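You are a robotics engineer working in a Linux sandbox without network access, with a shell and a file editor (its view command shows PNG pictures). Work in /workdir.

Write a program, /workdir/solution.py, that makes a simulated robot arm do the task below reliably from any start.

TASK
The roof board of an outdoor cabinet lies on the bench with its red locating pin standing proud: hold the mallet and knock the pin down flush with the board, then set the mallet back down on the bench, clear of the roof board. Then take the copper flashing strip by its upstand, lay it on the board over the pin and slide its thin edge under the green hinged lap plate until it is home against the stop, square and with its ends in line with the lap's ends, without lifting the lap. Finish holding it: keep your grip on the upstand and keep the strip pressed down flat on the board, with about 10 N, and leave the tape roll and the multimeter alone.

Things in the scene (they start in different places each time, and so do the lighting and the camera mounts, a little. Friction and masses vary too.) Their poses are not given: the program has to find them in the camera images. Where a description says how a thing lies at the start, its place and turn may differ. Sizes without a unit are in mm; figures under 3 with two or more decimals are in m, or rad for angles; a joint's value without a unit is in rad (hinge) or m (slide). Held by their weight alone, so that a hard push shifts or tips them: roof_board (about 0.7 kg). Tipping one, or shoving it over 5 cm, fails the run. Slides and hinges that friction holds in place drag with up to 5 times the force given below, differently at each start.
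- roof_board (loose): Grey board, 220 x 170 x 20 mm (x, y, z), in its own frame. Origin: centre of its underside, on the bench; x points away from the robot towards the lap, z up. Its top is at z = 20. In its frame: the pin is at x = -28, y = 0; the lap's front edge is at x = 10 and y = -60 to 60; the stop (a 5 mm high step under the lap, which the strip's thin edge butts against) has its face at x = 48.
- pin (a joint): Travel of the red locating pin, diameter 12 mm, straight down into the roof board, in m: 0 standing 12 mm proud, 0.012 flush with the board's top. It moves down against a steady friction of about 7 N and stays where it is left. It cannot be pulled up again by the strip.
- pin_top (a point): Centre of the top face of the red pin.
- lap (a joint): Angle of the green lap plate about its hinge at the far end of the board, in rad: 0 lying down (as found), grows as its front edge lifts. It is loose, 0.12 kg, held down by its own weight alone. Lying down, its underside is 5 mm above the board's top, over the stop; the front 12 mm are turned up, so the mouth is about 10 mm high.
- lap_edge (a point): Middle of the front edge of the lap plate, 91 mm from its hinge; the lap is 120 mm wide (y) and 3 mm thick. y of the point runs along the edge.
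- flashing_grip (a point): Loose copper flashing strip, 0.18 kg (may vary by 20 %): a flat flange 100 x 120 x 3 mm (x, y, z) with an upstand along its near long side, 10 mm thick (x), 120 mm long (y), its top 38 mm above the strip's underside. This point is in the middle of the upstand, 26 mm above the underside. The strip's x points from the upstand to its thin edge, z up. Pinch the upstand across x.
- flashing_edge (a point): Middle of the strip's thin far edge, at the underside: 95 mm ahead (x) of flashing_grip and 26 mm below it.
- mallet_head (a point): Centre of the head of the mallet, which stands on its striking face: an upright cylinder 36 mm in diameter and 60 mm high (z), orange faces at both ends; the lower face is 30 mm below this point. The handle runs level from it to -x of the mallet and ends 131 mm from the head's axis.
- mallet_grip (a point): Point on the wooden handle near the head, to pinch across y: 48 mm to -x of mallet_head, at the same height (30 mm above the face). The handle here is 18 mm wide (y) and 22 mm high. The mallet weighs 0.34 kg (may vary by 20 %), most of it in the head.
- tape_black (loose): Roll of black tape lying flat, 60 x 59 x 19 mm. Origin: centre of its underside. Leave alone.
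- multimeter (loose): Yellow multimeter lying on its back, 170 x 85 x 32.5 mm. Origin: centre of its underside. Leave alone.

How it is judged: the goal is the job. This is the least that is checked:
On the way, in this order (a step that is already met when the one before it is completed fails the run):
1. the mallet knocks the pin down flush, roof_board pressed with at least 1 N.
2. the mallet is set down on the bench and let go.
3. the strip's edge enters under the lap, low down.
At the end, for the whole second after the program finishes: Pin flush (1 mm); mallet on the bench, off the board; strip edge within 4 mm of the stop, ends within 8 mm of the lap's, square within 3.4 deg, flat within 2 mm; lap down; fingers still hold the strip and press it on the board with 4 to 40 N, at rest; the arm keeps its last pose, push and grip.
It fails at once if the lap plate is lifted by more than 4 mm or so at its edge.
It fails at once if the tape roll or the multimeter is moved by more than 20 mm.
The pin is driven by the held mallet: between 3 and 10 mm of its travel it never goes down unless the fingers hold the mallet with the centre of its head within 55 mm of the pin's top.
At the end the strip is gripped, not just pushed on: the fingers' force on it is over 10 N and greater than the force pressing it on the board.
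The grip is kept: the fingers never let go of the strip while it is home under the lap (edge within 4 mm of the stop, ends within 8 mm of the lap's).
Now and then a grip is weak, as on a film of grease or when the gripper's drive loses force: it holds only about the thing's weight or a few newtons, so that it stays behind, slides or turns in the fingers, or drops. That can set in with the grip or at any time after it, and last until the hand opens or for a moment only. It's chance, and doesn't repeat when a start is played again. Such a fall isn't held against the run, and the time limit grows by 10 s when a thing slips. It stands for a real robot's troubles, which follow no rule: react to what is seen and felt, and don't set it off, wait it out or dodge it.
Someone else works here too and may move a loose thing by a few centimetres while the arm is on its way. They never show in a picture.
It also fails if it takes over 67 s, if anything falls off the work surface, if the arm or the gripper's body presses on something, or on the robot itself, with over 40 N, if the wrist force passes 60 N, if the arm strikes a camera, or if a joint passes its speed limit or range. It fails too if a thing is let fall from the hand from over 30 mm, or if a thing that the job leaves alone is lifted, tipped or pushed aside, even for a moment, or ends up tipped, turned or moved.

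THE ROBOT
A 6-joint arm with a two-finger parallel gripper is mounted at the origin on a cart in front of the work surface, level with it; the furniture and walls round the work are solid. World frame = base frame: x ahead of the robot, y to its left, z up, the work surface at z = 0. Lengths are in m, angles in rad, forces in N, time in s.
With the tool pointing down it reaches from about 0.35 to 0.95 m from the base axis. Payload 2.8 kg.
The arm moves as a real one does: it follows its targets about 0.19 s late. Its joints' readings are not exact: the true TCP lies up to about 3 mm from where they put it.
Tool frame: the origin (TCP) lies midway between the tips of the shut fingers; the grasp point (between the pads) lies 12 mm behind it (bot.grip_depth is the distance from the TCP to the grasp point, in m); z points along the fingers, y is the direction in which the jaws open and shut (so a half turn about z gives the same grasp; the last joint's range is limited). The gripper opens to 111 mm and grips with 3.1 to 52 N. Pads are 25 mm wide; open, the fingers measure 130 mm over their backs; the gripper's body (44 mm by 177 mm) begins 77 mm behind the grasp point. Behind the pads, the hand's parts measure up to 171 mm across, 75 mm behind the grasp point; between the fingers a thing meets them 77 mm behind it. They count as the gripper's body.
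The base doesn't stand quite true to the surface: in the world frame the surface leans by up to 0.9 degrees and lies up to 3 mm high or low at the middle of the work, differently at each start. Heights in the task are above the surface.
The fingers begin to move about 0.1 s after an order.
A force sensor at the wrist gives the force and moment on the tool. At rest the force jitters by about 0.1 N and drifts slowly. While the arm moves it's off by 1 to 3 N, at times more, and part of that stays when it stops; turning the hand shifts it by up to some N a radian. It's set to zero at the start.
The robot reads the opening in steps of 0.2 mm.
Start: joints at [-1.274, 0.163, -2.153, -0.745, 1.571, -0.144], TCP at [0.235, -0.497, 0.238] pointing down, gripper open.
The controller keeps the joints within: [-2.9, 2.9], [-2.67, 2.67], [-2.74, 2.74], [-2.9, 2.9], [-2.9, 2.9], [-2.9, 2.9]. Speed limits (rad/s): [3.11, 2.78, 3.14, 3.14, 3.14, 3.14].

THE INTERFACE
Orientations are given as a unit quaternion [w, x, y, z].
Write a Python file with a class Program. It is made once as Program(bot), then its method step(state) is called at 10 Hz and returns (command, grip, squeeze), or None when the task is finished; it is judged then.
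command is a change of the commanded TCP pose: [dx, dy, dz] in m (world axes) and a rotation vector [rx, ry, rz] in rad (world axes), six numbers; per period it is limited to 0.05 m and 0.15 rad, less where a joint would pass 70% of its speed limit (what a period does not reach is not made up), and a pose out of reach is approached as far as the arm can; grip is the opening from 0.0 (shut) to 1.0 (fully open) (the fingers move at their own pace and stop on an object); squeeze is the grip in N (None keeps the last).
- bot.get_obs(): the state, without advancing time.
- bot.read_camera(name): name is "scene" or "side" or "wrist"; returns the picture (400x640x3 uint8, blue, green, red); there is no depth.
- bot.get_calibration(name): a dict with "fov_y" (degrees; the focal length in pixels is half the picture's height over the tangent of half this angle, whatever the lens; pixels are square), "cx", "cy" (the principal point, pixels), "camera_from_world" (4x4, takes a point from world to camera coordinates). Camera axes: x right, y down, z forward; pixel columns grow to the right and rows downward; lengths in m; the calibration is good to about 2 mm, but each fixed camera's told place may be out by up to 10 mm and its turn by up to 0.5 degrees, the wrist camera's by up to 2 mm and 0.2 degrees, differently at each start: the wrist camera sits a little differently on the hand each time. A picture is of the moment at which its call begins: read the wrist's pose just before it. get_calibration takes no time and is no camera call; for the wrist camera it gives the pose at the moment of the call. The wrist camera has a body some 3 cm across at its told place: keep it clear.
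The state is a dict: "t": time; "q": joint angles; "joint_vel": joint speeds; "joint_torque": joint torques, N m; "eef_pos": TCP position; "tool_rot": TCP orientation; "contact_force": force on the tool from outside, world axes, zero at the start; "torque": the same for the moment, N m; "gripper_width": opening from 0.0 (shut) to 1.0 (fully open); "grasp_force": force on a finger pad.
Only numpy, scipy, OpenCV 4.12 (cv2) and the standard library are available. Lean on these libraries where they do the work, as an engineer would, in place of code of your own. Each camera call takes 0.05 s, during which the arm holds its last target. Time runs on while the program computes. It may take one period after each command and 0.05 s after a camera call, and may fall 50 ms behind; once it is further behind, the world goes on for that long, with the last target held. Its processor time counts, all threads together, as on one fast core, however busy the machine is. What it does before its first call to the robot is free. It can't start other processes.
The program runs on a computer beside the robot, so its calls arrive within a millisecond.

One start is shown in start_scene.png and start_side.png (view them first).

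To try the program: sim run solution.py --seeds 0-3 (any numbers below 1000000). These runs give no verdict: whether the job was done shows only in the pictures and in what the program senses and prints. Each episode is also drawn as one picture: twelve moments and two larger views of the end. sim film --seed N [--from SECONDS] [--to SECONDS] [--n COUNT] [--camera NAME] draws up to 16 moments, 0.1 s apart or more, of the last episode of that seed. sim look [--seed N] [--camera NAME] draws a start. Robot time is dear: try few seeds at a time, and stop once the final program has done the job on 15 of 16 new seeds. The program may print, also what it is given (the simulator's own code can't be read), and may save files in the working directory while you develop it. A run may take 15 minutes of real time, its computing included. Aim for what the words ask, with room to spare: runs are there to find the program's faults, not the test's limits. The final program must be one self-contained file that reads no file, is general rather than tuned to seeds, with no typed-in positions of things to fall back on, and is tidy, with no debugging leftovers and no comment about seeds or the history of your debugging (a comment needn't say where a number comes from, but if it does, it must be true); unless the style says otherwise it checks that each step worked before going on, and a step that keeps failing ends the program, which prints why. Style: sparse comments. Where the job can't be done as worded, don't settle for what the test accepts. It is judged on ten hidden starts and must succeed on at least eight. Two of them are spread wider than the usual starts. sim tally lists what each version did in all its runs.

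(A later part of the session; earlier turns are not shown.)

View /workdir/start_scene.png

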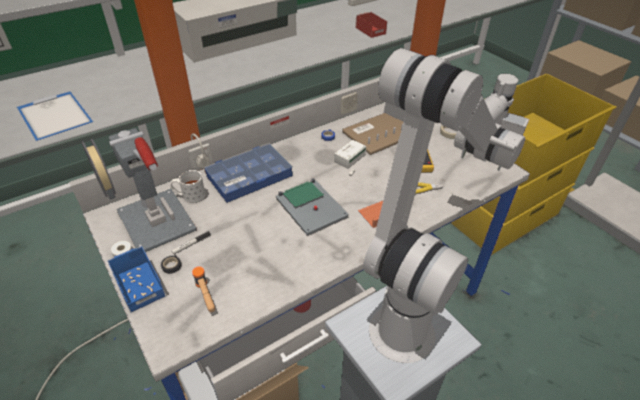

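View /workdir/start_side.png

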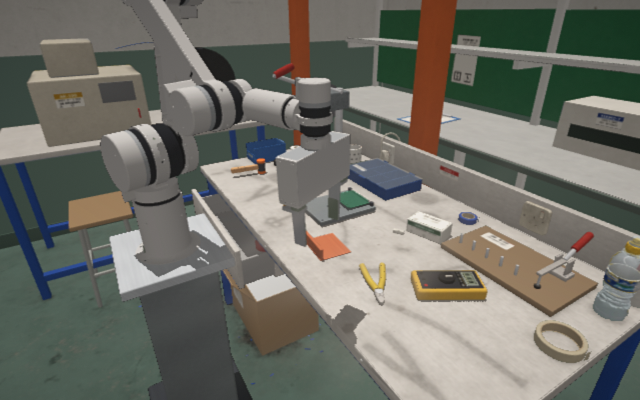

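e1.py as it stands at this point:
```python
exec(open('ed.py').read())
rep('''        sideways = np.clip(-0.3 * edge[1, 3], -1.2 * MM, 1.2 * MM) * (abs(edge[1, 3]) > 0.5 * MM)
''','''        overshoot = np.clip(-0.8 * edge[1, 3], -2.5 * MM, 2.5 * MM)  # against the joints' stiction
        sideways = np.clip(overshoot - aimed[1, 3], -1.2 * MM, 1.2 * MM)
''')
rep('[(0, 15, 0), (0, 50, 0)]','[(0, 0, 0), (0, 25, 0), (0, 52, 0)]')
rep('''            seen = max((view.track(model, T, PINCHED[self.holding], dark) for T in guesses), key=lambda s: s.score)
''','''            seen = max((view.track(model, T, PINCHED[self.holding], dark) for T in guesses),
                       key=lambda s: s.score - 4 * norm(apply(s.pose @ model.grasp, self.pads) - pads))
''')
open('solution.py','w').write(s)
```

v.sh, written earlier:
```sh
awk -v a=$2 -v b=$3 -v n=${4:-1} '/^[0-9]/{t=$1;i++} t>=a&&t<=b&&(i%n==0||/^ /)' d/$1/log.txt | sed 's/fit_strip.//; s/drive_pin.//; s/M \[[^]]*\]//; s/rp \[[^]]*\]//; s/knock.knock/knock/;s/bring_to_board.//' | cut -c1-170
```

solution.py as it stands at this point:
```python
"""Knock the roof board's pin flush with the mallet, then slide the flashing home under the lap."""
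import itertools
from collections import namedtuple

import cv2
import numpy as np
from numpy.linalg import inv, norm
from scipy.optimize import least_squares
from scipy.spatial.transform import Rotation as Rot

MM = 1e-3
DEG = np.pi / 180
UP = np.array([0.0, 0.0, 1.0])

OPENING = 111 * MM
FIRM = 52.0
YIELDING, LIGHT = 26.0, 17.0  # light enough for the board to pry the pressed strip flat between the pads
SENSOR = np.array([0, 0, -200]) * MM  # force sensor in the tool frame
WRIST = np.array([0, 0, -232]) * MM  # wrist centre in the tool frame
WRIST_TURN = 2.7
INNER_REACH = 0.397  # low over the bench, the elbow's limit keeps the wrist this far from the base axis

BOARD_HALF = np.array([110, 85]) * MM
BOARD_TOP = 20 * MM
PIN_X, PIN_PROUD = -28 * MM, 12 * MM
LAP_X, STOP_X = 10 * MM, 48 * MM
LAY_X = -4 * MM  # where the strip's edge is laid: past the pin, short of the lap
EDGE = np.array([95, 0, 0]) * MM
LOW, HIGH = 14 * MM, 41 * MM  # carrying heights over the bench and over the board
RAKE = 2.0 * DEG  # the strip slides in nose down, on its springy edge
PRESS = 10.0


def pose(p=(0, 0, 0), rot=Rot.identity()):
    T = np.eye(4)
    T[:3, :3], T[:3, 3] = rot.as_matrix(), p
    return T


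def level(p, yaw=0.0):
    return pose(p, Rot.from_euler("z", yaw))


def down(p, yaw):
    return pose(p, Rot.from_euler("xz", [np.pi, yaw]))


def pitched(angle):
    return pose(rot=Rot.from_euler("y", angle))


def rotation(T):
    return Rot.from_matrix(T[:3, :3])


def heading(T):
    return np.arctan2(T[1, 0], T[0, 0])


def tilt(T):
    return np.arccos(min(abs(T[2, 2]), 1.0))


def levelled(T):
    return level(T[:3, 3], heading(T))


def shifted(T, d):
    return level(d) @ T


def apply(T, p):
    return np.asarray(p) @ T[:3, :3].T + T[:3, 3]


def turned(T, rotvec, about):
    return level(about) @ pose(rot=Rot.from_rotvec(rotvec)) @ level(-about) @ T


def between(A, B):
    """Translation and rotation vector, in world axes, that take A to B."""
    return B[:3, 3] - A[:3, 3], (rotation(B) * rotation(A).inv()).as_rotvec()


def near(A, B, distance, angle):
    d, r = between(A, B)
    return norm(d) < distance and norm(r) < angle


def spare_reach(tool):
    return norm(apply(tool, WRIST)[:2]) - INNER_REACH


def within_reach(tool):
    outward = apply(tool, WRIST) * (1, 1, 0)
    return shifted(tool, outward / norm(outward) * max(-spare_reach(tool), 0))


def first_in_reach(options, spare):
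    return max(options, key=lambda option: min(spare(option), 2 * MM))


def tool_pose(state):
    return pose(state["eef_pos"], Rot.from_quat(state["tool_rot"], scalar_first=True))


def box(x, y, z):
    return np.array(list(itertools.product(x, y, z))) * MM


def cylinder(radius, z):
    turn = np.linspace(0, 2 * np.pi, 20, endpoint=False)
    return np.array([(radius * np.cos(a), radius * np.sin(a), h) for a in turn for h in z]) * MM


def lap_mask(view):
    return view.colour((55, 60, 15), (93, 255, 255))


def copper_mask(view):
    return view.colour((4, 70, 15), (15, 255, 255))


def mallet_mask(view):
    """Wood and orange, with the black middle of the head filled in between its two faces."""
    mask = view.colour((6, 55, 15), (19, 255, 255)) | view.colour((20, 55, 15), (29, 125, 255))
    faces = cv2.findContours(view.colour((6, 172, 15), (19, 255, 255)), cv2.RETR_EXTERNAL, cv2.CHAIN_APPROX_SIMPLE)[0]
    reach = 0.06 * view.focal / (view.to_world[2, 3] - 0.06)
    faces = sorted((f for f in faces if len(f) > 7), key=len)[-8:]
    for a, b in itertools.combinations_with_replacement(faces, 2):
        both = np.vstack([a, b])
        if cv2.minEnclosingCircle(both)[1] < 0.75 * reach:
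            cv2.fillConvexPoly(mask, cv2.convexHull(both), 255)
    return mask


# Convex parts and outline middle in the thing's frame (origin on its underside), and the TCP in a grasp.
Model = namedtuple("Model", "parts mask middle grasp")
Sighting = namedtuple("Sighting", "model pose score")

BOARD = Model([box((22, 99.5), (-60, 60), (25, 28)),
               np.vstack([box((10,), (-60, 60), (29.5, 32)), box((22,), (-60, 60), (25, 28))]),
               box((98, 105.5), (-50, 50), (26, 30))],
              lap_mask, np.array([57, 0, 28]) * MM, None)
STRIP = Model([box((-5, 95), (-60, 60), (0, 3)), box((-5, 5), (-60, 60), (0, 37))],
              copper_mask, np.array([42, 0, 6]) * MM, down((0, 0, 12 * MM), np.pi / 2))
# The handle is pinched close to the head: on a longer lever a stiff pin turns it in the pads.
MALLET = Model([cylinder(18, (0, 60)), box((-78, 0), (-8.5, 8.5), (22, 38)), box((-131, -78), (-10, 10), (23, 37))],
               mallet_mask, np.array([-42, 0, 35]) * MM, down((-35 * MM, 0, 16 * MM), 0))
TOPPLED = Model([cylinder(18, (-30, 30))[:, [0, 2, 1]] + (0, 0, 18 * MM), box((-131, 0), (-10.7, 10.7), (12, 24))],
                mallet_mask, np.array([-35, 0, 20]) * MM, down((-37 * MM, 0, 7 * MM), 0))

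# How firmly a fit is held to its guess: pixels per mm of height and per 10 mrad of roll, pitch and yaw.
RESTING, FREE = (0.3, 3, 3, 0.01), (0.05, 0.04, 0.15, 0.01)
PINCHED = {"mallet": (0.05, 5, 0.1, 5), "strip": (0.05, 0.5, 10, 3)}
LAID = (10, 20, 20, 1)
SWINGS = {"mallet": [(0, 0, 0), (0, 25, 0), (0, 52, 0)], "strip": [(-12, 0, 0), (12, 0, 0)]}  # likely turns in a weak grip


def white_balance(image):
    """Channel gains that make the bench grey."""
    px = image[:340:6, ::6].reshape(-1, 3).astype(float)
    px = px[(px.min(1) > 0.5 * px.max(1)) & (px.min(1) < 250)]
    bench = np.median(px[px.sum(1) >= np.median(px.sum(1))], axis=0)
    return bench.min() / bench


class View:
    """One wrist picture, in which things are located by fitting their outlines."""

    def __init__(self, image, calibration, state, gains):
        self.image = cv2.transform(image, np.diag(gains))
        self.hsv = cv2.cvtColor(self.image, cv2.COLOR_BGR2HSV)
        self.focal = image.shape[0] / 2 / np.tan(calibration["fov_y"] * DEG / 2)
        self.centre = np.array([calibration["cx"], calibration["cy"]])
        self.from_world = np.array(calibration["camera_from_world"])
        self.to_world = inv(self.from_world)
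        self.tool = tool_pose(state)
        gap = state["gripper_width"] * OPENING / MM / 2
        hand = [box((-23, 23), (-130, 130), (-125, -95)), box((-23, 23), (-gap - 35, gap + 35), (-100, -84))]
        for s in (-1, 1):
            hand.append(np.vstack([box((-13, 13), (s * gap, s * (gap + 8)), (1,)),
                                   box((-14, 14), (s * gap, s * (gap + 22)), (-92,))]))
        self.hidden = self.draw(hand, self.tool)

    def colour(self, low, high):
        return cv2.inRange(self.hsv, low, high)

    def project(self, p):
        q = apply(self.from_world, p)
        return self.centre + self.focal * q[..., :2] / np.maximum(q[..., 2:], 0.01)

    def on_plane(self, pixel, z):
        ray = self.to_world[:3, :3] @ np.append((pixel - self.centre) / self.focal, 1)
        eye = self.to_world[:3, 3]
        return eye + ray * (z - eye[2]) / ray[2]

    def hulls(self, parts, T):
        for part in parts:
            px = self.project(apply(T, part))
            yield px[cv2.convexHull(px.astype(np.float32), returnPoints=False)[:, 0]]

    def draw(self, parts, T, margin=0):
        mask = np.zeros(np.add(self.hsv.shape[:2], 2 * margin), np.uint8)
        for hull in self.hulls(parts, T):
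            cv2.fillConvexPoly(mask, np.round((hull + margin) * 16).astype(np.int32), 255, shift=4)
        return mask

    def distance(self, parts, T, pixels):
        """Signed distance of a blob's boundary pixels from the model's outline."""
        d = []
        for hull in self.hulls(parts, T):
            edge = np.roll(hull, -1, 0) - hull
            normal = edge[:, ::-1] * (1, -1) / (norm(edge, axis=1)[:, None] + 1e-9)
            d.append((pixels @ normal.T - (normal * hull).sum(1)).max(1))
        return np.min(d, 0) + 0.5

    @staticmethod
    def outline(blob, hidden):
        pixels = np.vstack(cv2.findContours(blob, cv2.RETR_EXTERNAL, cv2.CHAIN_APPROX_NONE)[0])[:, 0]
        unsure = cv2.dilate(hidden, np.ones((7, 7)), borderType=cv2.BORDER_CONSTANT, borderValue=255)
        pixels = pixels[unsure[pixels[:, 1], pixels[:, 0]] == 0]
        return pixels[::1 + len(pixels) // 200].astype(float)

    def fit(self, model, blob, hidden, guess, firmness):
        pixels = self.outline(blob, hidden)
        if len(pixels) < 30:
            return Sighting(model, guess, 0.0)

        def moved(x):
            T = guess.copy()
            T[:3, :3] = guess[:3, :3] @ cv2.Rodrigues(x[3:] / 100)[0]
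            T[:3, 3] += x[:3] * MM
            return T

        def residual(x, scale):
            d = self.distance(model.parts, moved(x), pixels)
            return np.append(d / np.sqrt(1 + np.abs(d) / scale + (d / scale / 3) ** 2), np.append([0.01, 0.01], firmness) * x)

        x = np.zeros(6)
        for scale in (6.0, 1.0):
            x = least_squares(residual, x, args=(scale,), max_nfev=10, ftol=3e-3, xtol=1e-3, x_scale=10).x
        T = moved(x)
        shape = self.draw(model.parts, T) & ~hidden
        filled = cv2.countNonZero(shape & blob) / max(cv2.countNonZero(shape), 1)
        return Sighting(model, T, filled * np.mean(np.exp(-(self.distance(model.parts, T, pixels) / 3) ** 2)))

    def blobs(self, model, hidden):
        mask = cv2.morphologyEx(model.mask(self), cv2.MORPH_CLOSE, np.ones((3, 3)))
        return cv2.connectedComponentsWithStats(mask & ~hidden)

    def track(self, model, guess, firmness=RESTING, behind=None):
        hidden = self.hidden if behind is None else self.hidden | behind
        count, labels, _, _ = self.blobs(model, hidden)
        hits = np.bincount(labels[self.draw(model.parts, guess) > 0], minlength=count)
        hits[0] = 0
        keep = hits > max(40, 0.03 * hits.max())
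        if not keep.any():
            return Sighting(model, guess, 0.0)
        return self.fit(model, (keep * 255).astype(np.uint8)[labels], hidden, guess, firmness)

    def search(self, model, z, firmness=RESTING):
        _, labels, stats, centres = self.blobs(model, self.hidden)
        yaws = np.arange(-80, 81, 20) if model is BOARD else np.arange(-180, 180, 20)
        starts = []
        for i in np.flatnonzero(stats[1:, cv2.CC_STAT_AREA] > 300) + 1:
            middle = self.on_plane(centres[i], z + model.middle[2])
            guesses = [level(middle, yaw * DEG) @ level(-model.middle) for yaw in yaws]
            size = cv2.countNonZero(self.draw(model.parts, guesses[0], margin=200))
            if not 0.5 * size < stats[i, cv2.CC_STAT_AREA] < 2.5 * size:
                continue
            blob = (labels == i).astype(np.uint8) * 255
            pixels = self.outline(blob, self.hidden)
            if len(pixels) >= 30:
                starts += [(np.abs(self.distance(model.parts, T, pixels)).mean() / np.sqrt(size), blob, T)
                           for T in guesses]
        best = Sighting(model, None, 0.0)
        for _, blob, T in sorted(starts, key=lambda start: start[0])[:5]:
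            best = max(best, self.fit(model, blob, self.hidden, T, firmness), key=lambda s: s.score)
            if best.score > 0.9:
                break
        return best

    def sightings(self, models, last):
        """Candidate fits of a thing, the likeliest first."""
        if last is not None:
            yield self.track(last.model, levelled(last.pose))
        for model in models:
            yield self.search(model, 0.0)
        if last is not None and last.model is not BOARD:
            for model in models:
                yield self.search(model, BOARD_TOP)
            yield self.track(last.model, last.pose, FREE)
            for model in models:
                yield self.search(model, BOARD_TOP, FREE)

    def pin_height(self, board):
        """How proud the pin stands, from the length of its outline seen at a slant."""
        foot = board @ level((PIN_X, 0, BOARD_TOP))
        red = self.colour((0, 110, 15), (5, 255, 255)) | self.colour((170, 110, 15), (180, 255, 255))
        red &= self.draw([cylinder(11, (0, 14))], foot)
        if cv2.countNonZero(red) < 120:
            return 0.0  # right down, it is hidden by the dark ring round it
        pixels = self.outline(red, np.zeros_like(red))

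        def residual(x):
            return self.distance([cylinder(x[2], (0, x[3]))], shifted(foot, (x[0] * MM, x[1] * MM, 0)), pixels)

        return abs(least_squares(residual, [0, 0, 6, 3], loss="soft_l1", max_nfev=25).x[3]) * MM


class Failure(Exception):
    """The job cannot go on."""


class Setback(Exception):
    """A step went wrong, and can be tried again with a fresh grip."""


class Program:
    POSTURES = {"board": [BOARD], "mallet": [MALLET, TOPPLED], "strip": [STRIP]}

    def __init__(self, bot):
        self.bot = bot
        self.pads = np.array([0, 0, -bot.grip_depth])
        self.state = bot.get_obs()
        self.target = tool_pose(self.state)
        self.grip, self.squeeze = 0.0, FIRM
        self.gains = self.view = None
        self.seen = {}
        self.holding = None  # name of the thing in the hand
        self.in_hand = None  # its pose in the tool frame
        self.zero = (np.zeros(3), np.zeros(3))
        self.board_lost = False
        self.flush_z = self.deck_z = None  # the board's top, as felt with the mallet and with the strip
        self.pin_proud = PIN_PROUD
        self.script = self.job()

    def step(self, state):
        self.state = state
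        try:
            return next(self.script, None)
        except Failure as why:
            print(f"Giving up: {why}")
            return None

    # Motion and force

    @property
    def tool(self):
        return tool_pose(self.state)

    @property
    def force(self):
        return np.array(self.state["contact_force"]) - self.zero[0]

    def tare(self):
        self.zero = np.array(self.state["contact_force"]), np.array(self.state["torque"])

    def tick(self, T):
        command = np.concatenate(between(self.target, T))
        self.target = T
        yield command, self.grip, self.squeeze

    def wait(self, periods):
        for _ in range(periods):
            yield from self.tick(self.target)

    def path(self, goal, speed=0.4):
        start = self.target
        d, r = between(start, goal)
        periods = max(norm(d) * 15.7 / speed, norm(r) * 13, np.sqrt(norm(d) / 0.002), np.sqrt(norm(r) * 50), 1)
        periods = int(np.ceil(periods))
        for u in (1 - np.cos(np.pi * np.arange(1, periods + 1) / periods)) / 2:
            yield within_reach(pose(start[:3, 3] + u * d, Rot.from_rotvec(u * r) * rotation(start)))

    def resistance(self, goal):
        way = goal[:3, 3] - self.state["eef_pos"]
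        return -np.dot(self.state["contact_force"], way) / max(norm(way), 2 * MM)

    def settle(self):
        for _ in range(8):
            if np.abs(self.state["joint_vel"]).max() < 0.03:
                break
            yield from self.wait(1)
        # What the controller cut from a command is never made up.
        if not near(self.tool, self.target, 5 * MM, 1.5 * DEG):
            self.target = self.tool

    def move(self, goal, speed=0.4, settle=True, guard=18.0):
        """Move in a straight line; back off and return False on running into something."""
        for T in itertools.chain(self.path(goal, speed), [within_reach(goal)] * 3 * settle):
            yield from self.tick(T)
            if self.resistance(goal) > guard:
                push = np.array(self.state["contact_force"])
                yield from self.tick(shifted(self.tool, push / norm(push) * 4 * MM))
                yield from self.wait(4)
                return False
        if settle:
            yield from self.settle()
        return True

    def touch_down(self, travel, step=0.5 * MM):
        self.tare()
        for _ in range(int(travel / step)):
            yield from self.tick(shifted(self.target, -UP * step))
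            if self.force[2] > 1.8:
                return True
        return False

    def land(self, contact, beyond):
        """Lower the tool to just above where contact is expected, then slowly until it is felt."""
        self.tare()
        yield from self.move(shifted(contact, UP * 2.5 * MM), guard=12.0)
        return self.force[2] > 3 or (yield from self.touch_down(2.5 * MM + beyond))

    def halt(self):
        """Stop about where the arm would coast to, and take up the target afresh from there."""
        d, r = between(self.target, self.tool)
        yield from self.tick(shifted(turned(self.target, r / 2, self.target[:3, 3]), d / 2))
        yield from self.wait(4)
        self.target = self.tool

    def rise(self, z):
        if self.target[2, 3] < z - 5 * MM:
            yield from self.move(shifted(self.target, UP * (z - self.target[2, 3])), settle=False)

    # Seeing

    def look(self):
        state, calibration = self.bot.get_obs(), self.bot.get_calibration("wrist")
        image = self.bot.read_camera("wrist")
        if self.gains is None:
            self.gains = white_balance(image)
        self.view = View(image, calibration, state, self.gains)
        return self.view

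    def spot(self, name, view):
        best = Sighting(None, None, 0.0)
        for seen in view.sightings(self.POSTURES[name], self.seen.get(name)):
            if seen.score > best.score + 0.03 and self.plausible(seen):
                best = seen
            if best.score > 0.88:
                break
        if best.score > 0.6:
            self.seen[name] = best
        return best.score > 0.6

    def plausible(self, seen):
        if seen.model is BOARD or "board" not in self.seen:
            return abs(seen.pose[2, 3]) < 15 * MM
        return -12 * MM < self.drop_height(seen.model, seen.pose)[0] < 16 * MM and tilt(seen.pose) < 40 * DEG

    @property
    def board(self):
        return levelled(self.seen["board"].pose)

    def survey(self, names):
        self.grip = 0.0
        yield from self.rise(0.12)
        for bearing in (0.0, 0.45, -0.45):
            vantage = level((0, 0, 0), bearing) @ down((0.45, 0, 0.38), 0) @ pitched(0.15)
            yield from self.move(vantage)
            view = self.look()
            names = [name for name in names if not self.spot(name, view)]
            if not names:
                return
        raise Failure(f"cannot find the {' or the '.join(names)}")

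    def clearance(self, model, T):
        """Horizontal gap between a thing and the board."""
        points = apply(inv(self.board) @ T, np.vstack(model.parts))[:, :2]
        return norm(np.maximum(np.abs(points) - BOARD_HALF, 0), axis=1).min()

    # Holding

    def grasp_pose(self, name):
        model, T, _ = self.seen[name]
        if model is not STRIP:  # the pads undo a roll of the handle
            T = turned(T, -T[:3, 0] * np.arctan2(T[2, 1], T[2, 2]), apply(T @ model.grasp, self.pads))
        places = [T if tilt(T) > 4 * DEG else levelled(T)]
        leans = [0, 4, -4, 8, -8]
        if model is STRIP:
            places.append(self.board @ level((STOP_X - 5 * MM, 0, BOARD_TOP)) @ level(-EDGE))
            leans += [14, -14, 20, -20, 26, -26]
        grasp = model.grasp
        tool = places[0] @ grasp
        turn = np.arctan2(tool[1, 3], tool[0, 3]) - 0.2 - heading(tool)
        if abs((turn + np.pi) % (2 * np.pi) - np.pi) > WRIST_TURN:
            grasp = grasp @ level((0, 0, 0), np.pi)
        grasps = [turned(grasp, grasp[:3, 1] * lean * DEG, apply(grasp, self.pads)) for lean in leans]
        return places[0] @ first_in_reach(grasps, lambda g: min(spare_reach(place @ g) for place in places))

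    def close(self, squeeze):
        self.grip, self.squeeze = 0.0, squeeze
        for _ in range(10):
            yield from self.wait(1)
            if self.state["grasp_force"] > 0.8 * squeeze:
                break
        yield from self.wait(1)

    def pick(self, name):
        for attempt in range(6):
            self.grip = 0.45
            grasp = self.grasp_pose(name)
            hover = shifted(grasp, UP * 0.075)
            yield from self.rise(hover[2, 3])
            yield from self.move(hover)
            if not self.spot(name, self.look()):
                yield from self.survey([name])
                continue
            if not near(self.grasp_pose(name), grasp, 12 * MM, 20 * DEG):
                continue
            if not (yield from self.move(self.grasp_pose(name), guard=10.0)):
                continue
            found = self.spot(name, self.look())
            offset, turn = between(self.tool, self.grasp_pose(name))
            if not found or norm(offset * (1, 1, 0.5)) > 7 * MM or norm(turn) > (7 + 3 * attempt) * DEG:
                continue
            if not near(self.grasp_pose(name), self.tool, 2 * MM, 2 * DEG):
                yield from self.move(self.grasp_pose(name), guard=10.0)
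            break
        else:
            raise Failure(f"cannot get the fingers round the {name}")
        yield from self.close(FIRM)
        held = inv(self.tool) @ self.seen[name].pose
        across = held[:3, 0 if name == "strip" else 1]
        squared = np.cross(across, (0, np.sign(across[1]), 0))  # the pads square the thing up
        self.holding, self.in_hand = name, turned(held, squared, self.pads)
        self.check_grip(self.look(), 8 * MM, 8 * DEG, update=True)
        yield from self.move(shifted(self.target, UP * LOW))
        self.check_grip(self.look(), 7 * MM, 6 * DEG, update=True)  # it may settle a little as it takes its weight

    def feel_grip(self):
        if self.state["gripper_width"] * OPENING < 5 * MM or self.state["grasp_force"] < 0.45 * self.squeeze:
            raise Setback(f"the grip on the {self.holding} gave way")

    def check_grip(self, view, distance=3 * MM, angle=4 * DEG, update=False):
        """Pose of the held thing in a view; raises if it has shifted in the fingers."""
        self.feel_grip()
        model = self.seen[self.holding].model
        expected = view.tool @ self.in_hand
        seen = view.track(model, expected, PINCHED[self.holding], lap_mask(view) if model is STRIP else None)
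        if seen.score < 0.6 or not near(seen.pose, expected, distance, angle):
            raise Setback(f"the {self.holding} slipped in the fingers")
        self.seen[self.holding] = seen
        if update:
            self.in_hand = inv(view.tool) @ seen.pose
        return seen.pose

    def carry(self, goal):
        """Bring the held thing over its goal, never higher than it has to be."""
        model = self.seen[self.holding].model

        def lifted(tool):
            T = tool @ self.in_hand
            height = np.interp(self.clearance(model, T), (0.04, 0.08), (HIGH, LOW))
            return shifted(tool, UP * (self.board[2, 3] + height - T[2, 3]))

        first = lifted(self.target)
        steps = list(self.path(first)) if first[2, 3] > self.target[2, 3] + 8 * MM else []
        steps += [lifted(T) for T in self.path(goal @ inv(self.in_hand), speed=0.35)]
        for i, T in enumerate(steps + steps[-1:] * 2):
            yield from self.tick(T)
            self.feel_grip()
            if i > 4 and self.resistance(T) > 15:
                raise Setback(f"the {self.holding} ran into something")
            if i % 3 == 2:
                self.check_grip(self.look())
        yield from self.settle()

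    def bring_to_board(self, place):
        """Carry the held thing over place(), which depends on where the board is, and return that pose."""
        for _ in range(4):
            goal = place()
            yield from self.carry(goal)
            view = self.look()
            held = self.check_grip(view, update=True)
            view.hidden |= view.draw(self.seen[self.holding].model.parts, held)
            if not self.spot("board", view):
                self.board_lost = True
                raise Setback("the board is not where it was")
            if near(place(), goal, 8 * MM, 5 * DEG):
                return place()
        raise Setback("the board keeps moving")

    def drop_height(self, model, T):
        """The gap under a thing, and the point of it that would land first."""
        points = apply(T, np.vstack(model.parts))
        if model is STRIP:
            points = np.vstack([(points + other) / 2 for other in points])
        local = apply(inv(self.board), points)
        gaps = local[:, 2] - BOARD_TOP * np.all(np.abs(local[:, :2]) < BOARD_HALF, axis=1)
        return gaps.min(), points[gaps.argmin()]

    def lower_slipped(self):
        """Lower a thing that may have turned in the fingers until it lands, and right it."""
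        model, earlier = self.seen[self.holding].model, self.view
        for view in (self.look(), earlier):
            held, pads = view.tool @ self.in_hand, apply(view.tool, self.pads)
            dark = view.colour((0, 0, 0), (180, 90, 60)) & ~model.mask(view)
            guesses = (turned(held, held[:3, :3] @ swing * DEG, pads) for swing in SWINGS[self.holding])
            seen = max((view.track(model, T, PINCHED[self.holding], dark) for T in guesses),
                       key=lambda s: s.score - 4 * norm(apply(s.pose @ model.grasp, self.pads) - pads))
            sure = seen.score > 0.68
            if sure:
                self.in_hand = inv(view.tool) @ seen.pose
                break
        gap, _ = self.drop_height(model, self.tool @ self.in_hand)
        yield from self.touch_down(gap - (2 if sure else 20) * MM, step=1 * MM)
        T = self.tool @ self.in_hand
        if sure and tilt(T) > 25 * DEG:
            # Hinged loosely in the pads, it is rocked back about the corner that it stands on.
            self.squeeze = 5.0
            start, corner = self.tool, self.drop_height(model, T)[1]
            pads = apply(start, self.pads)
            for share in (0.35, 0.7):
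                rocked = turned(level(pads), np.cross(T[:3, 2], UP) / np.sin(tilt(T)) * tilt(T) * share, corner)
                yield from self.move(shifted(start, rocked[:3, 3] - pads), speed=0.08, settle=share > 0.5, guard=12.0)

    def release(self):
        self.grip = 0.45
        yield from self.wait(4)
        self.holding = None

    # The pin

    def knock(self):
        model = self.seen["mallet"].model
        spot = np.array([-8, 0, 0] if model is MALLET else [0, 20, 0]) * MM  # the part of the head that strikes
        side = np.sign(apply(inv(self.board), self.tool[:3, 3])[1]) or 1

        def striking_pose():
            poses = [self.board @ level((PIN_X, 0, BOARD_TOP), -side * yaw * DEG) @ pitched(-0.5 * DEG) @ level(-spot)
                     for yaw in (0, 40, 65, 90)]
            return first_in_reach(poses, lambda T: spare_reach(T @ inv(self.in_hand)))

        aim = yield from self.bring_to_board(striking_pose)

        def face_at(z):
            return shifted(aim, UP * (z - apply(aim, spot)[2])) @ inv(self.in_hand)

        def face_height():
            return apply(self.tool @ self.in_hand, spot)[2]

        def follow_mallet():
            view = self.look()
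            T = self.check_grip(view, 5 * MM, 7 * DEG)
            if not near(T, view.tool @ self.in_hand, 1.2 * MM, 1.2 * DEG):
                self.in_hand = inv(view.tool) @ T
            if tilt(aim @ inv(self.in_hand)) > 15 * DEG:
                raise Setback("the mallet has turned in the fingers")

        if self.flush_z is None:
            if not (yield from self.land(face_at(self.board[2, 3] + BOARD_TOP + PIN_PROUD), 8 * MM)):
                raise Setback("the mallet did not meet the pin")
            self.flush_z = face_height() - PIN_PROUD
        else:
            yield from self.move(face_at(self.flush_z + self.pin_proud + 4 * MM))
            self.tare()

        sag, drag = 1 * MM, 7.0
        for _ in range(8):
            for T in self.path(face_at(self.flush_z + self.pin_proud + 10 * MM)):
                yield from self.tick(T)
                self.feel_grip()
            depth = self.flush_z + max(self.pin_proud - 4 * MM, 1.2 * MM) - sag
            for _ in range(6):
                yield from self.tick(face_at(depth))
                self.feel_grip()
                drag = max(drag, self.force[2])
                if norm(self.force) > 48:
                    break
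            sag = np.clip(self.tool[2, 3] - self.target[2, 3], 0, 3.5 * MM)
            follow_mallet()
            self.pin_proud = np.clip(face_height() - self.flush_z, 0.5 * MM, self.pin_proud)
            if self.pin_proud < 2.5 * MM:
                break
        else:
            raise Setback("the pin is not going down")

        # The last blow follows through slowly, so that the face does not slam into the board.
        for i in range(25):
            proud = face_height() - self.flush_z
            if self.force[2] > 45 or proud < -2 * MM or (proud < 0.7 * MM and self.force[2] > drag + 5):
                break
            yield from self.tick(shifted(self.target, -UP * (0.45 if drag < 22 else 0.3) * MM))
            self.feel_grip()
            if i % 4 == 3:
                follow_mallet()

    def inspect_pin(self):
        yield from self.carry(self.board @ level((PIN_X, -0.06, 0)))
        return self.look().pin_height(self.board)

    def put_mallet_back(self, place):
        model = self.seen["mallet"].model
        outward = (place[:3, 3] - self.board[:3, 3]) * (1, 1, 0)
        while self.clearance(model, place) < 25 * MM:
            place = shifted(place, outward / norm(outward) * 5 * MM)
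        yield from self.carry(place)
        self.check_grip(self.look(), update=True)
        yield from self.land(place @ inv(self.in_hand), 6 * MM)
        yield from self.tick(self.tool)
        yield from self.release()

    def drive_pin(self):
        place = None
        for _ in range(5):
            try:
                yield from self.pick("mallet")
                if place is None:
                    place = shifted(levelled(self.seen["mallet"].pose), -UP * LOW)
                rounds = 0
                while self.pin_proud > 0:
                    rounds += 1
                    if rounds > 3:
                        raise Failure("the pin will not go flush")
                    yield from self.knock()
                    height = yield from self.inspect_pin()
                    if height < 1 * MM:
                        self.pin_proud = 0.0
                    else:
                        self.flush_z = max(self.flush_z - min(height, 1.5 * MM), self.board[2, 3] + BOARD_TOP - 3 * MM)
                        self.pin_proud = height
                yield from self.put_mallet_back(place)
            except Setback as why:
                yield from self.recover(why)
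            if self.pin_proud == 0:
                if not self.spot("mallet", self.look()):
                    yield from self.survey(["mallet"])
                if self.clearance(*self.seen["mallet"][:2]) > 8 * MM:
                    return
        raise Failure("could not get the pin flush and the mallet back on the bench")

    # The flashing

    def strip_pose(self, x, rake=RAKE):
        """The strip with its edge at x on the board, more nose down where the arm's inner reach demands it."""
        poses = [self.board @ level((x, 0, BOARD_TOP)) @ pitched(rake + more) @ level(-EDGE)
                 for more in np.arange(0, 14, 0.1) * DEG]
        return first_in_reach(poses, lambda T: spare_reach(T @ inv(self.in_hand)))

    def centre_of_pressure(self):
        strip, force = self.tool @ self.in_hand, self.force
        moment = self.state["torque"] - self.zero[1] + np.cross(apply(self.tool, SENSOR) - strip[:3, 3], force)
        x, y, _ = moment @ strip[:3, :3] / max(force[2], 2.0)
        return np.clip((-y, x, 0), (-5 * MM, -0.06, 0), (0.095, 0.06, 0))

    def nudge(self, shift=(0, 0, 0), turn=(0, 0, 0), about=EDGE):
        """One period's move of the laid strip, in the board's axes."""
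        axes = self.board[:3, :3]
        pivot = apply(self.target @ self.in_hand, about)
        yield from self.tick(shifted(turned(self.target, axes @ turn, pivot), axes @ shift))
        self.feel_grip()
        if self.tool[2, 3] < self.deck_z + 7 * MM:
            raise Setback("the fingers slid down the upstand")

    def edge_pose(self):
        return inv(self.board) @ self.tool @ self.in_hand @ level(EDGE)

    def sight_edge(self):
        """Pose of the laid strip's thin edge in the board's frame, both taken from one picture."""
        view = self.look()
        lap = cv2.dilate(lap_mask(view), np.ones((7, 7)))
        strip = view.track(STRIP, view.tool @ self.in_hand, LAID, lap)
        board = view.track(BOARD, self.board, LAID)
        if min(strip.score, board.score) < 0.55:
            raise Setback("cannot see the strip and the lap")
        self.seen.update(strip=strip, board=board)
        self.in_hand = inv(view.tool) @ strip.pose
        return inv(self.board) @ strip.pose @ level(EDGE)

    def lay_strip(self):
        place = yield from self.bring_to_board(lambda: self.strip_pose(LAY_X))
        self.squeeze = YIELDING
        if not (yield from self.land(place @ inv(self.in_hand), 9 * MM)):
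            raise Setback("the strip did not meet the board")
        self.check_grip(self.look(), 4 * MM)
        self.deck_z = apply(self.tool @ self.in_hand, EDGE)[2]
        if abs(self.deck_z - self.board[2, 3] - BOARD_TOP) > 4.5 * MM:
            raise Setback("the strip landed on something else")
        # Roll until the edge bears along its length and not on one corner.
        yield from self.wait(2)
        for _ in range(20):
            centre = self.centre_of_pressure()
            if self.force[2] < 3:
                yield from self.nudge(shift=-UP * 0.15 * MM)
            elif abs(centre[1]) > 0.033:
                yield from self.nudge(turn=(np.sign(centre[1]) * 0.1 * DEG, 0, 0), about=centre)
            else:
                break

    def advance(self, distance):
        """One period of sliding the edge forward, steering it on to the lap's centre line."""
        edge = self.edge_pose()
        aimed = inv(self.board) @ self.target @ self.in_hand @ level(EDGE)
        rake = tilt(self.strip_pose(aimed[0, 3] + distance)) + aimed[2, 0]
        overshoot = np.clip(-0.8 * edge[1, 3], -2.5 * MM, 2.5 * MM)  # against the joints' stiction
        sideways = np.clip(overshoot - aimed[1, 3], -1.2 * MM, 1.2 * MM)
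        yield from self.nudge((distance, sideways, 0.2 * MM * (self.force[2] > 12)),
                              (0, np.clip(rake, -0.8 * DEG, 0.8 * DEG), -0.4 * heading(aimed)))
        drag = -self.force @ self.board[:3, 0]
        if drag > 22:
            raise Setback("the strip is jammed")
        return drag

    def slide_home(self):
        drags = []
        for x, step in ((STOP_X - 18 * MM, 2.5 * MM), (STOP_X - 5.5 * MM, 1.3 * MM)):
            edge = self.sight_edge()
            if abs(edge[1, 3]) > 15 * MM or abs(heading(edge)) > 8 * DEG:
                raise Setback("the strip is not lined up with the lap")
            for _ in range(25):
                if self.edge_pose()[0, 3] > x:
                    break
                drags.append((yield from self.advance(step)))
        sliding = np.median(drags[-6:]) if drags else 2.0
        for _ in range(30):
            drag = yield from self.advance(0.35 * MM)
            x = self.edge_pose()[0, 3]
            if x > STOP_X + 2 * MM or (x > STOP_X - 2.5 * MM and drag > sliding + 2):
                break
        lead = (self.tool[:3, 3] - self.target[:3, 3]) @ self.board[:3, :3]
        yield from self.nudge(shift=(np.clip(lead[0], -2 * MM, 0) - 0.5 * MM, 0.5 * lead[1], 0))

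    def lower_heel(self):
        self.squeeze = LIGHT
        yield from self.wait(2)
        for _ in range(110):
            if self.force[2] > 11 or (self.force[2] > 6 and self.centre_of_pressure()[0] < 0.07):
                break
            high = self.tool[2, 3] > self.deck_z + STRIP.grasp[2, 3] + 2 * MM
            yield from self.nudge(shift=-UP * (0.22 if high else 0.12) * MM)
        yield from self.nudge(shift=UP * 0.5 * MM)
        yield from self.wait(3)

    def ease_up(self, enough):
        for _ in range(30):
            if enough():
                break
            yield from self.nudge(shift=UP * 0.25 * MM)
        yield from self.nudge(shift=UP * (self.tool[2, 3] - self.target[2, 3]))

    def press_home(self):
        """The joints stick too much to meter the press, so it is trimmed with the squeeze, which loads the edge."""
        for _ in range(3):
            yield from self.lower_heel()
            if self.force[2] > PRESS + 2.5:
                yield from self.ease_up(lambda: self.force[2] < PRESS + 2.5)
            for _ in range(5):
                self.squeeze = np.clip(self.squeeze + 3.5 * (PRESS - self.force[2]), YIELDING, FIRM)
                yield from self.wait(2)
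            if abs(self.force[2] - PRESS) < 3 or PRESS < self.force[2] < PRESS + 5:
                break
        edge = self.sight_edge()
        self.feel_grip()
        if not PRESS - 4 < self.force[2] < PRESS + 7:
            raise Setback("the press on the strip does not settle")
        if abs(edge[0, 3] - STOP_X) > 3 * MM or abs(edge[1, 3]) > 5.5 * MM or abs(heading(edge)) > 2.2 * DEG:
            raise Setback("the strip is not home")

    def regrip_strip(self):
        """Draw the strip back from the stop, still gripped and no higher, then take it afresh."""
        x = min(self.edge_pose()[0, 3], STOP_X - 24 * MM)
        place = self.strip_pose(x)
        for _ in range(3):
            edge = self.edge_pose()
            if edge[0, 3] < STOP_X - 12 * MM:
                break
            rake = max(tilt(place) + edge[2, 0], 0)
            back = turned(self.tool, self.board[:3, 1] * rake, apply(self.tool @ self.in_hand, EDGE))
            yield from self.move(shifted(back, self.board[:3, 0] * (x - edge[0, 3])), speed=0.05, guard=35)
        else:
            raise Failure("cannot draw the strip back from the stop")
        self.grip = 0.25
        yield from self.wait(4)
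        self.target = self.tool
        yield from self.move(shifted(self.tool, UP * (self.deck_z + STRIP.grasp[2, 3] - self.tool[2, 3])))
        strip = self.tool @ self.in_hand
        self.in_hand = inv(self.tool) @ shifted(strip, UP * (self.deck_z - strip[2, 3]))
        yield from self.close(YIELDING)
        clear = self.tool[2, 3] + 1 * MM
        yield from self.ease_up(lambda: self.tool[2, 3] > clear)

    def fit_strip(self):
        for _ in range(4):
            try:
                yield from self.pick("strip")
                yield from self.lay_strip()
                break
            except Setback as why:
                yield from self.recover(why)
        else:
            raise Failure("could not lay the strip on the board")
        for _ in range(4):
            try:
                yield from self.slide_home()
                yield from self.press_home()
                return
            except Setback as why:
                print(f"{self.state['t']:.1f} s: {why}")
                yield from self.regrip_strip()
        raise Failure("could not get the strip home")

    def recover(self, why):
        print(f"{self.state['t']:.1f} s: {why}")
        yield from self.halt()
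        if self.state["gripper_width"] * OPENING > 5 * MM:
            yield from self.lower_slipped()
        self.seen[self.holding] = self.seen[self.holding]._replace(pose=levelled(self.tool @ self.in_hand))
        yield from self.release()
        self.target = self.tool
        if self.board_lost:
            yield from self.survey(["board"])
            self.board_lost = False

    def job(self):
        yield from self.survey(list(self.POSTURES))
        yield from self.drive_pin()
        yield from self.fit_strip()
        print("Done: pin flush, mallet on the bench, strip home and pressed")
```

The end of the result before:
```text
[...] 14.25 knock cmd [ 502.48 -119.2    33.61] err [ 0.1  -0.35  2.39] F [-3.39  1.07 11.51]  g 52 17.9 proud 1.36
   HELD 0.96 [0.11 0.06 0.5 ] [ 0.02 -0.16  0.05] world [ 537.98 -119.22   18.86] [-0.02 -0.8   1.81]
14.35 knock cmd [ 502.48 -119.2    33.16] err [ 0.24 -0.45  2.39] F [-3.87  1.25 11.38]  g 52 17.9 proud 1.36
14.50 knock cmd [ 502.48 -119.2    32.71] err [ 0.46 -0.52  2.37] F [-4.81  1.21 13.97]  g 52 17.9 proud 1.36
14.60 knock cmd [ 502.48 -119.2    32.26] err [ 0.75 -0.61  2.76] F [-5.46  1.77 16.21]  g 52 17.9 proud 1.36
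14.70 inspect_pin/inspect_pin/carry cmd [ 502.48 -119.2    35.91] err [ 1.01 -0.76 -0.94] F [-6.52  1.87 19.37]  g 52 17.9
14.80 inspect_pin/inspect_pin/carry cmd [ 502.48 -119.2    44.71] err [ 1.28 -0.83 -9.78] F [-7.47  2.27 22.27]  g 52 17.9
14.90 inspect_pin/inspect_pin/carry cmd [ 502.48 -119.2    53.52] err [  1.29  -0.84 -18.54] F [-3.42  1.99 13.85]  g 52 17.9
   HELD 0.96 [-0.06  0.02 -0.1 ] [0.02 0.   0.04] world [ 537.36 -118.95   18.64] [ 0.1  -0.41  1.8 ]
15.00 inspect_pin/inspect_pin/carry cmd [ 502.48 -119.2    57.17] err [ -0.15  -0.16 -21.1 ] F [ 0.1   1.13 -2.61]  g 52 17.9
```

```bash
cd /workdir; cat > e1.py <<'E'
exec(open('ed.py').read())
rep('''        yield from self.wait(2)
        for _ in range(110):
''','''        yield from self.wait(2)
        slack = 1.5 * MM  # flattening pushes the edge on, so the hand gives way a little
        for _ in range(110):
''')
rep('''            yield from self.nudge(shift=-UP * (0.22 if high else 0.12) * MM)
''','''            back = min(slack, 0.15 * MM) if self.drag > 4.5 else 0
            slack -= back
            yield from self.nudge(shift=(-back, 0, -(0.22 if high else 0.12) * MM))
''')
rep('''        drag = -self.force @ self.board[:3, 0]
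        if drag > 22:
            raise Setback("the strip is jammed")
        return drag
''','''        if self.drag > 22:
            raise Setback("the strip is jammed")
''')
rep('''                drags.append((yield from self.advance(step)))
''','''                yield from self.advance(step)
                drags.append(self.drag)
''')
rep("            drag = yield from self.advance(0.35 * MM)","            yield from self.advance(0.35 * MM)")
rep("and drag > sliding + 2","and self.drag > sliding + 2")
rep('''    def centre_of_pressure(self):''','''    @property
    def drag(self):
        return -self.force @ self.board[:3, 0]

    def centre_of_pressure(self):''')
rep("(PRESS - self.force[2]), YIELDING, FIRM)","(PRESS - self.force[2]), 3 * PRESS, FIRM)")
open('solution.py','w').write(s)
E
python3 e1.py
cat solution.py dev.py > run.py; sim run run.py --seeds 104-107
```

```text
seed 104: ran (38.79 s, 0.14 s of it while the program computed)
  peaks (forces smoothed over 0.04 s; joint_speed as a share of its limit): {'wrist_N': 17.09, 'joint_speed': 0.36}
  printed:
    d/r5870
    knocked t 14.4 flush-vision -0.7 force 17.9 proud 0.22
    pin seen 0.00 at 15.9
    Done: pin flush, mallet on the bench, strip home and pressed
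    end t 36.3
    edge [47.21 -0.31 17.45] [-0.1   1.89  0.07] F [-0.8   0.37  9.37] -> [-0.47  0.42  9.36] cop [69.55 -6.94] grasp 42
seed 105: ran (39.7 s)
  peaks (forces smoothed over 0.04 s; joint_speed as a share of its limit): {'wrist_N': 19.45, 'joint_speed': 0.54}; upsets: ['mallet was moved 29 mm at 3.9 s']
  printed:
    d/r9082
    knocked t 14.9 flush-vision -0.5 force 18.6 proud 0.17
    pin seen 0.00 at 16.4
    Done: pin flush, mallet on the bench, strip home and pressed
    end t 37.2
    edge [48.33 -0.18 17.89] [0.1  2.02 0.01] F [-9.01  2.08  9.76] -> [-9.38  1.88  9.67] cop [ 82.8  -18.43] grasp 43
seed 106: ran (38.53 s, 0.18 s of it while the program computed)
  peaks (forces smoothed over 0.04 s; joint_speed as a share of its limit): {'wrist_N': 14.6, 'joint_speed': 0.37}
  printed:
    d/r0013
    knocked t 14.2 flush-vision -2.9 force 15.3 proud 0.11
    pin seen 0.00 at 15.7
    Done: pin flush, mallet on the bench, strip home and pressed
    end t 36.0
    edge [46.26 -0.97 15.9 ] [ 0.06  1.86 -0.27] F [-1.28  0.44 10.23] -> [-1.14  0.61 10.15] cop [72.46 -2.39] grasp 31
seed 107: ran (38.35 s, 0.1 s of it while the program computed)
  peaks (forces smoothed over 0.04 s; joint_speed as a share of its limit): {'wrist_N': 21.38, 'joint_speed': 0.51}
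  printed:
    d/r4418
    knocked t 13.9 flush-vision -0.5 force 19.5 proud 0.16
    pin seen 0.00 at 15.4
    Done: pin flush, mallet on the bench, strip home and pressed
    end t 35.9
    edge [47.68  0.28 16.19] [-0.58  2.2   0.2 ] F [-5.86  0.92  9.74] -> [-6.05  1.25  9.52] cop [ 95.   -10.35] grasp 42
seed 104 drawn, picture: /workdir/pics/film_42_104.png
seed 105 drawn, picture: /workdir/pics/film_42_105.png
seed 106 drawn, picture: /workdir/pics/film_42_106.png
seed 107 drawn, picture: /workdir/pics/film_42_107.png
4 run
```

```bash
cd /workdir; sh v.sh r0013 31.6 36.1 2 | cut -c1-150; sh v.sh r4418 31 36.1 2 | cut -c1-150
```

```text
31.63 slide_home/advance/nudge cmd [525.84  64.17  34.96] err [-2.51 -0.02  0.61] F [-1.49 -0.27  5.9 ]  g 26 10.2 cop [95.   32.15]  [0.08 1.99]
31.83 slide_home/advance/nudge cmd [526.54  64.15  34.96] err [-1.12 -0.05  0.6 ] F [-1.62  0.82  5.91]  g 26 10.2 cop [95.   -3.22]  [0.08 1.99]
32.03 slide_home/advance/nudge cmd [527.24  64.13  34.96] err [-0.89 -0.04  0.62] F [-1.8   0.34  6.23]  g 26 10.2 cop [95.   10.07]  [0.08 1.99]
32.23 slide_home/advance/nudge cmd [527.94  64.12  34.96] err [-0.92 -0.05  0.61] F [-1.34  0.28  6.33]  g 26 10.2 cop [95.   13.82]  [0.08 1.99]
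32.43 slide_home/advance/nudge cmd [528.64  64.11  34.96] err [-0.9  -0.07  0.6 ] F [-1.56  0.23  6.33]  g 26 10.2 cop [95.   15.02]  [0.08 1.99]
32.63 slide_home/nudge cmd [527.61  64.09  34.96] err [ 0.5  -0.07  0.38] F [-4.26  1.26  7.39]  g 26 10.2 cop [95.    8.43]  [0.08 2.04]
32.83 press_home/lower_heel cmd [527.61  64.09  34.96] err [ 0.43 -0.08  0.16] F [-1.95  0.71  3.88]  g 17 10.2 cop [ 95.   -14.07]  [0.08 2.09]
33.03 press_home/lower_heel/nudge cmd [527.61  64.09  34.52] err [ 0.43 -0.05  0.59] F [-1.97  0.75  4.14]  g 17 10.2 cop [ 95.   -16.48]  [0.08 2.09]
33.23 press_home/lower_heel/nudge cmd [527.61  64.09  34.08] err [ 0.43 -0.12  1.04] F [-2.56  1.03  4.06]  g 17 10.2 cop [95.   -0.85]  [0.06 2.09]
33.43 press_home/lower_heel/nudge cmd [527.46  64.09  33.64] err [ 0.49 -0.11  1.06] F [-7.53  1.88  5.44]  g 17 10.4 cop [ 95.   -17.68]  [0.07 2.09]
33.63 press_home/lower_heel/nudge cmd [527.16  64.1   33.3 ] err [ 0.72 -0.11  0.7 ] F [-6.91  1.43  6.36]  g 17 10.4 cop [95.   -9.48]  [0.07 2.1 ]
33.83 press_home/lower_heel/nudge cmd [526.86  64.11  33.06] err [ 1.21 -0.15  0.82] F [-7.41  0.55  6.59]  g 17 10.4 cop [95.    1.29]  [0.06 2.05]
34.03 press_home/lower_heel/nudge cmd [526.56  64.11  32.82] err [ 1.67 -0.18  0.99] F [-7.8   0.51  6.23]  g 17 10.4 cop [95.   -3.37]  [0.06 2.01]
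34.23 press_home/lower_heel/nudge cmd [526.41  64.11  32.58] err [ 1.94 -0.18  1.28] F [-3.27  1.64  5.64]  g 17 10.4 cop [ 95.   -30.62]  [0.06 1.93]
34.43 press_home/lower_heel/nudge cmd [526.41  64.11  32.34] err [ 1.46 -0.82  1.49] F [0.52 0.76 4.18]  g 17 10.4 cop [ 95.   -11.96]  [0.06 1.88]
34.63 press_home/lower_heel/nudge cmd [526.41  64.11  32.72] err [ 1.04 -0.86  0.87] F [0.97 0.46 7.28]  g 18 10.4 cop [68.72 -3.66]  [0.06 1.87]
34.83 press_home/lower_heel cmd [526.41  64.11  32.72] err [ 1.06 -0.85  0.84] F [0.45 0.46 8.37]  g 18 10.4 cop [52.4  -1.08]  [0.06 1.86]
35.03 press_home cmd [526.41  64.11  32.72] err [ 1.03 -0.87  0.81] F [0.32 0.65 8.33]  g 18 10.4 cop [57.47 -7.33]  [0.06 1.87]
35.23 press_home cmd [526.41  64.11  32.72] err [ 1.06 -0.85  0.88] F [-0.9   0.44 10.  ]  g 31 10.2 cop [67.49 -0.39]  [0.06 1.86]
35.43 press_home cmd [526.41  64.11  32.72] err [ 1.02 -0.83  0.82] F [-1.09  0.57 10.07]  g 31 10.2 cop [70.27 -5.57]  [0.06 1.87]
35.63 press_home cmd [526.41  64.11  32.72] err [ 1.08 -0.82  0.87] F [-1.19  0.38 10.13]  g 31 10.2 cop [73.94  1.38]  [0.06 1.86]
35.83 press_home cmd [526.41  64.11  32.72] err [ 1.04 -0.86  0.82] F [-0.99  0.41 10.27]  g 31 10.2 cop [70.06  0.15]  [0.06 1.86]
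   EDGE [46.25 -0.95 15.89] [ 0.06  1.87 -0.23] 0.93
36.03  cmd [526.41  64.11  32.72] err [ 1.02 -0.83  0.81] F [-1.28  0.44 10.23]  g 31 10.2 cop [73.27  0.19]  [0.06 1.87]
31.10 slide_home/advance/nudge cmd [449.11   7.73  30.54] err [-7.11 -1.25 -1.56] F [-4.12 -0.08 14.14]  g 27 10.2 cop [55.69 -2.19]  [-0.6   2.04]
31.30 slide_home/advance/nudge cmd [454.1    8.05  30.74] err [-7.34 -0.94 -1.73] F [-3.08 -0.04 10.31]  g 27 10.2 cop [74.35 -7.28]  [-0.59  2.09]
31.50 slide_home/advance/nudge cmd [459.08   8.45  30.74] err [-7.54 -0.8  -1.67] F [-1.97 -0.23  7.63]  g 27 10.2 cop [92.17  0.48]  [-0.58  2.13]
31.70 slide_home/advance/nudge cmd [464.05   9.01  30.74] err [-7.6  -1.   -1.73] F [-2.4  -0.39  7.17]  g 27 10.2 cop [95.    5.25]  [-0.58  2.14]
31.90 slide_home/advance/nudge cmd [469.03   9.49  30.74] err [-7.56 -0.99 -1.74] F [-1.84 -0.39  7.48]  g 27 10.2 cop [91.65  6.84]  [-0.59  2.14]
   EDGE [30.44 -0.34 16.27] [-0.6   2.14 -0.26] 0.87
32.15 slide_home/advance/nudge cmd [471.6    9.95  30.75] err [-4.35 -0.91 -1.73] F [-2.   -0.26  7.11]  g 27 10.2 cop [95.    4.03]  [-0.6   2.13]
32.35 slide_home/advance/nudge cmd [474.22   9.81  30.75] err [-4.28 -0.31 -1.8 ] F [-2.21 -0.21  7.15]  g 27 10.2 cop [95.    0.04]  [-0.6   2.14]
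32.55 slide_home/advance/nudge cmd [476.81  10.13  30.75] err [-4.28 -0.59 -1.82] F [-1.93 -0.05  7.96]  g 27 10.2 cop [89.99  0.72]  [-0.6   2.14]
32.75 slide_home/advance/nudge cmd [479.39  10.37  30.75] err [-4.25 -0.69 -1.86] F [-2.12  0.12  7.57]  g 27 10.2 cop [95.   -8.71]  [-0.6   2.14]
32.95 slide_home/advance/nudge cmd [480.1   10.33  30.75] err [-2.42 -0.41 -1.87] F [-1.97 -0.18  6.58]  g 27 10.2 cop [95.   -0.75]  [-0.61  2.14]
33.15 slide_home/advance/nudge cmd [480.8   10.42  30.75] err [-1.71 -0.38 -1.88] F [-2.05  0.1   6.96]  g 27 10.2 cop [95.  -1.9]  [-0.6   2.14]
33.35 slide_home/advance/nudge cmd [481.49  10.52  30.75] err [-1.63 -0.48 -1.91] F [-2.38  0.05  7.16]  g 27 10.2 cop [95.   -6.77]  [-0.6   2.15]
33.55 slide_home/advance/nudge cmd [482.19  10.57  30.75] err [-1.61 -0.42 -1.86] F [-2.28 -0.1   7.11]  g 27 10.2 cop [95.   -1.09]  [-0.6   2.14]
33.75 slide_home/nudge cmd [480.3   10.29  30.75] err [ 0.5   0.01 -2.1 ] F [-6.61  0.62 10.77]  g 27 10.2 cop [81.94 -5.01]  [-0.59  2.2 ]
33.95 press_home/lower_heel cmd [480.3   10.29  30.75] err [ 0.54  0.09 -2.17] F [-3.94  0.93  6.96]  g 17 10.2 cop [70.68 -5.45]  [-0.58  2.22]
34.15 press_home/lower_heel/nudge cmd [480.3   10.29  30.51] err [ 0.56  0.06 -1.9 ] F [-4.07  1.12  7.12]  g 17 10.2 cop [ 71.05 -10.22]  [-0.59  2.2
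34.35 press_home/lower_heel/nudge cmd [480.3   10.29  30.27] err [ 0.58  0.08 -1.65] F [-4.1   1.21  6.92]  g 17 10.2 cop [ 74.35 -10.62]  [-0.59  2.2
34.55 press_home/lower_heel cmd [480.3   10.29  30.77] err [ 0.59  0.07 -2.16] F [-4.13  1.47  6.74]  g 17 10.2 cop [ 76.   -22.04]  [-0.59  2.21]
34.75 press_home/lower_heel cmd [480.3   10.29  30.77] err [ 0.57  0.05 -2.14] F [-3.94  1.2   6.93]  g 17 10.2 cop [ 68.35 -10.49]  [-0.59  2.21]
34.95 press_home cmd [480.3   10.29  30.77] err [ 0.57  0.07 -2.14] F [-5.25  1.18  8.69]  g 30 10.2 cop [87.96 -7.79]  [-0.59  2.21]
35.15 press_home cmd [480.3   10.29  30.77] err [ 0.58  0.07 -2.15] F [-5.54  1.16  8.86]  g 35 10.2 cop [93.15 -8.72]  [-0.59  2.21]
35.35 press_home cmd [480.3   10.29  30.77] err [ 0.56  0.09 -2.16] F [-6.02  1.09  9.64]  g 39 10.2 cop [94.9  -7.01]  [-0.59  2.21]
35.55 press_home cmd [480.3   10.29  30.77] err [ 0.57  0.06 -2.15] F [-5.99  1.15  9.65]  g 41 9.9 cop [95.   -8.39]  [-0.59  2.21]
35.75 press_home cmd [480.3   10.29  30.77] err [ 0.6   0.07 -2.13] F [-6.23  1.12 10.01]  g 42 9.9 cop [95.   -5.05]  [-0.59  2.21]
   EDGE [47.73  0.25 15.95] [-0.59  2.21  0.2 ] 0.91
36.00  cmd [480.3   10.29  30.77] err [ 0.53  0.09 -2.19] F [-6.12  0.93  9.61]  g 42 9.9 cop [95.   -1.85]  [-0.58  2.22]
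```

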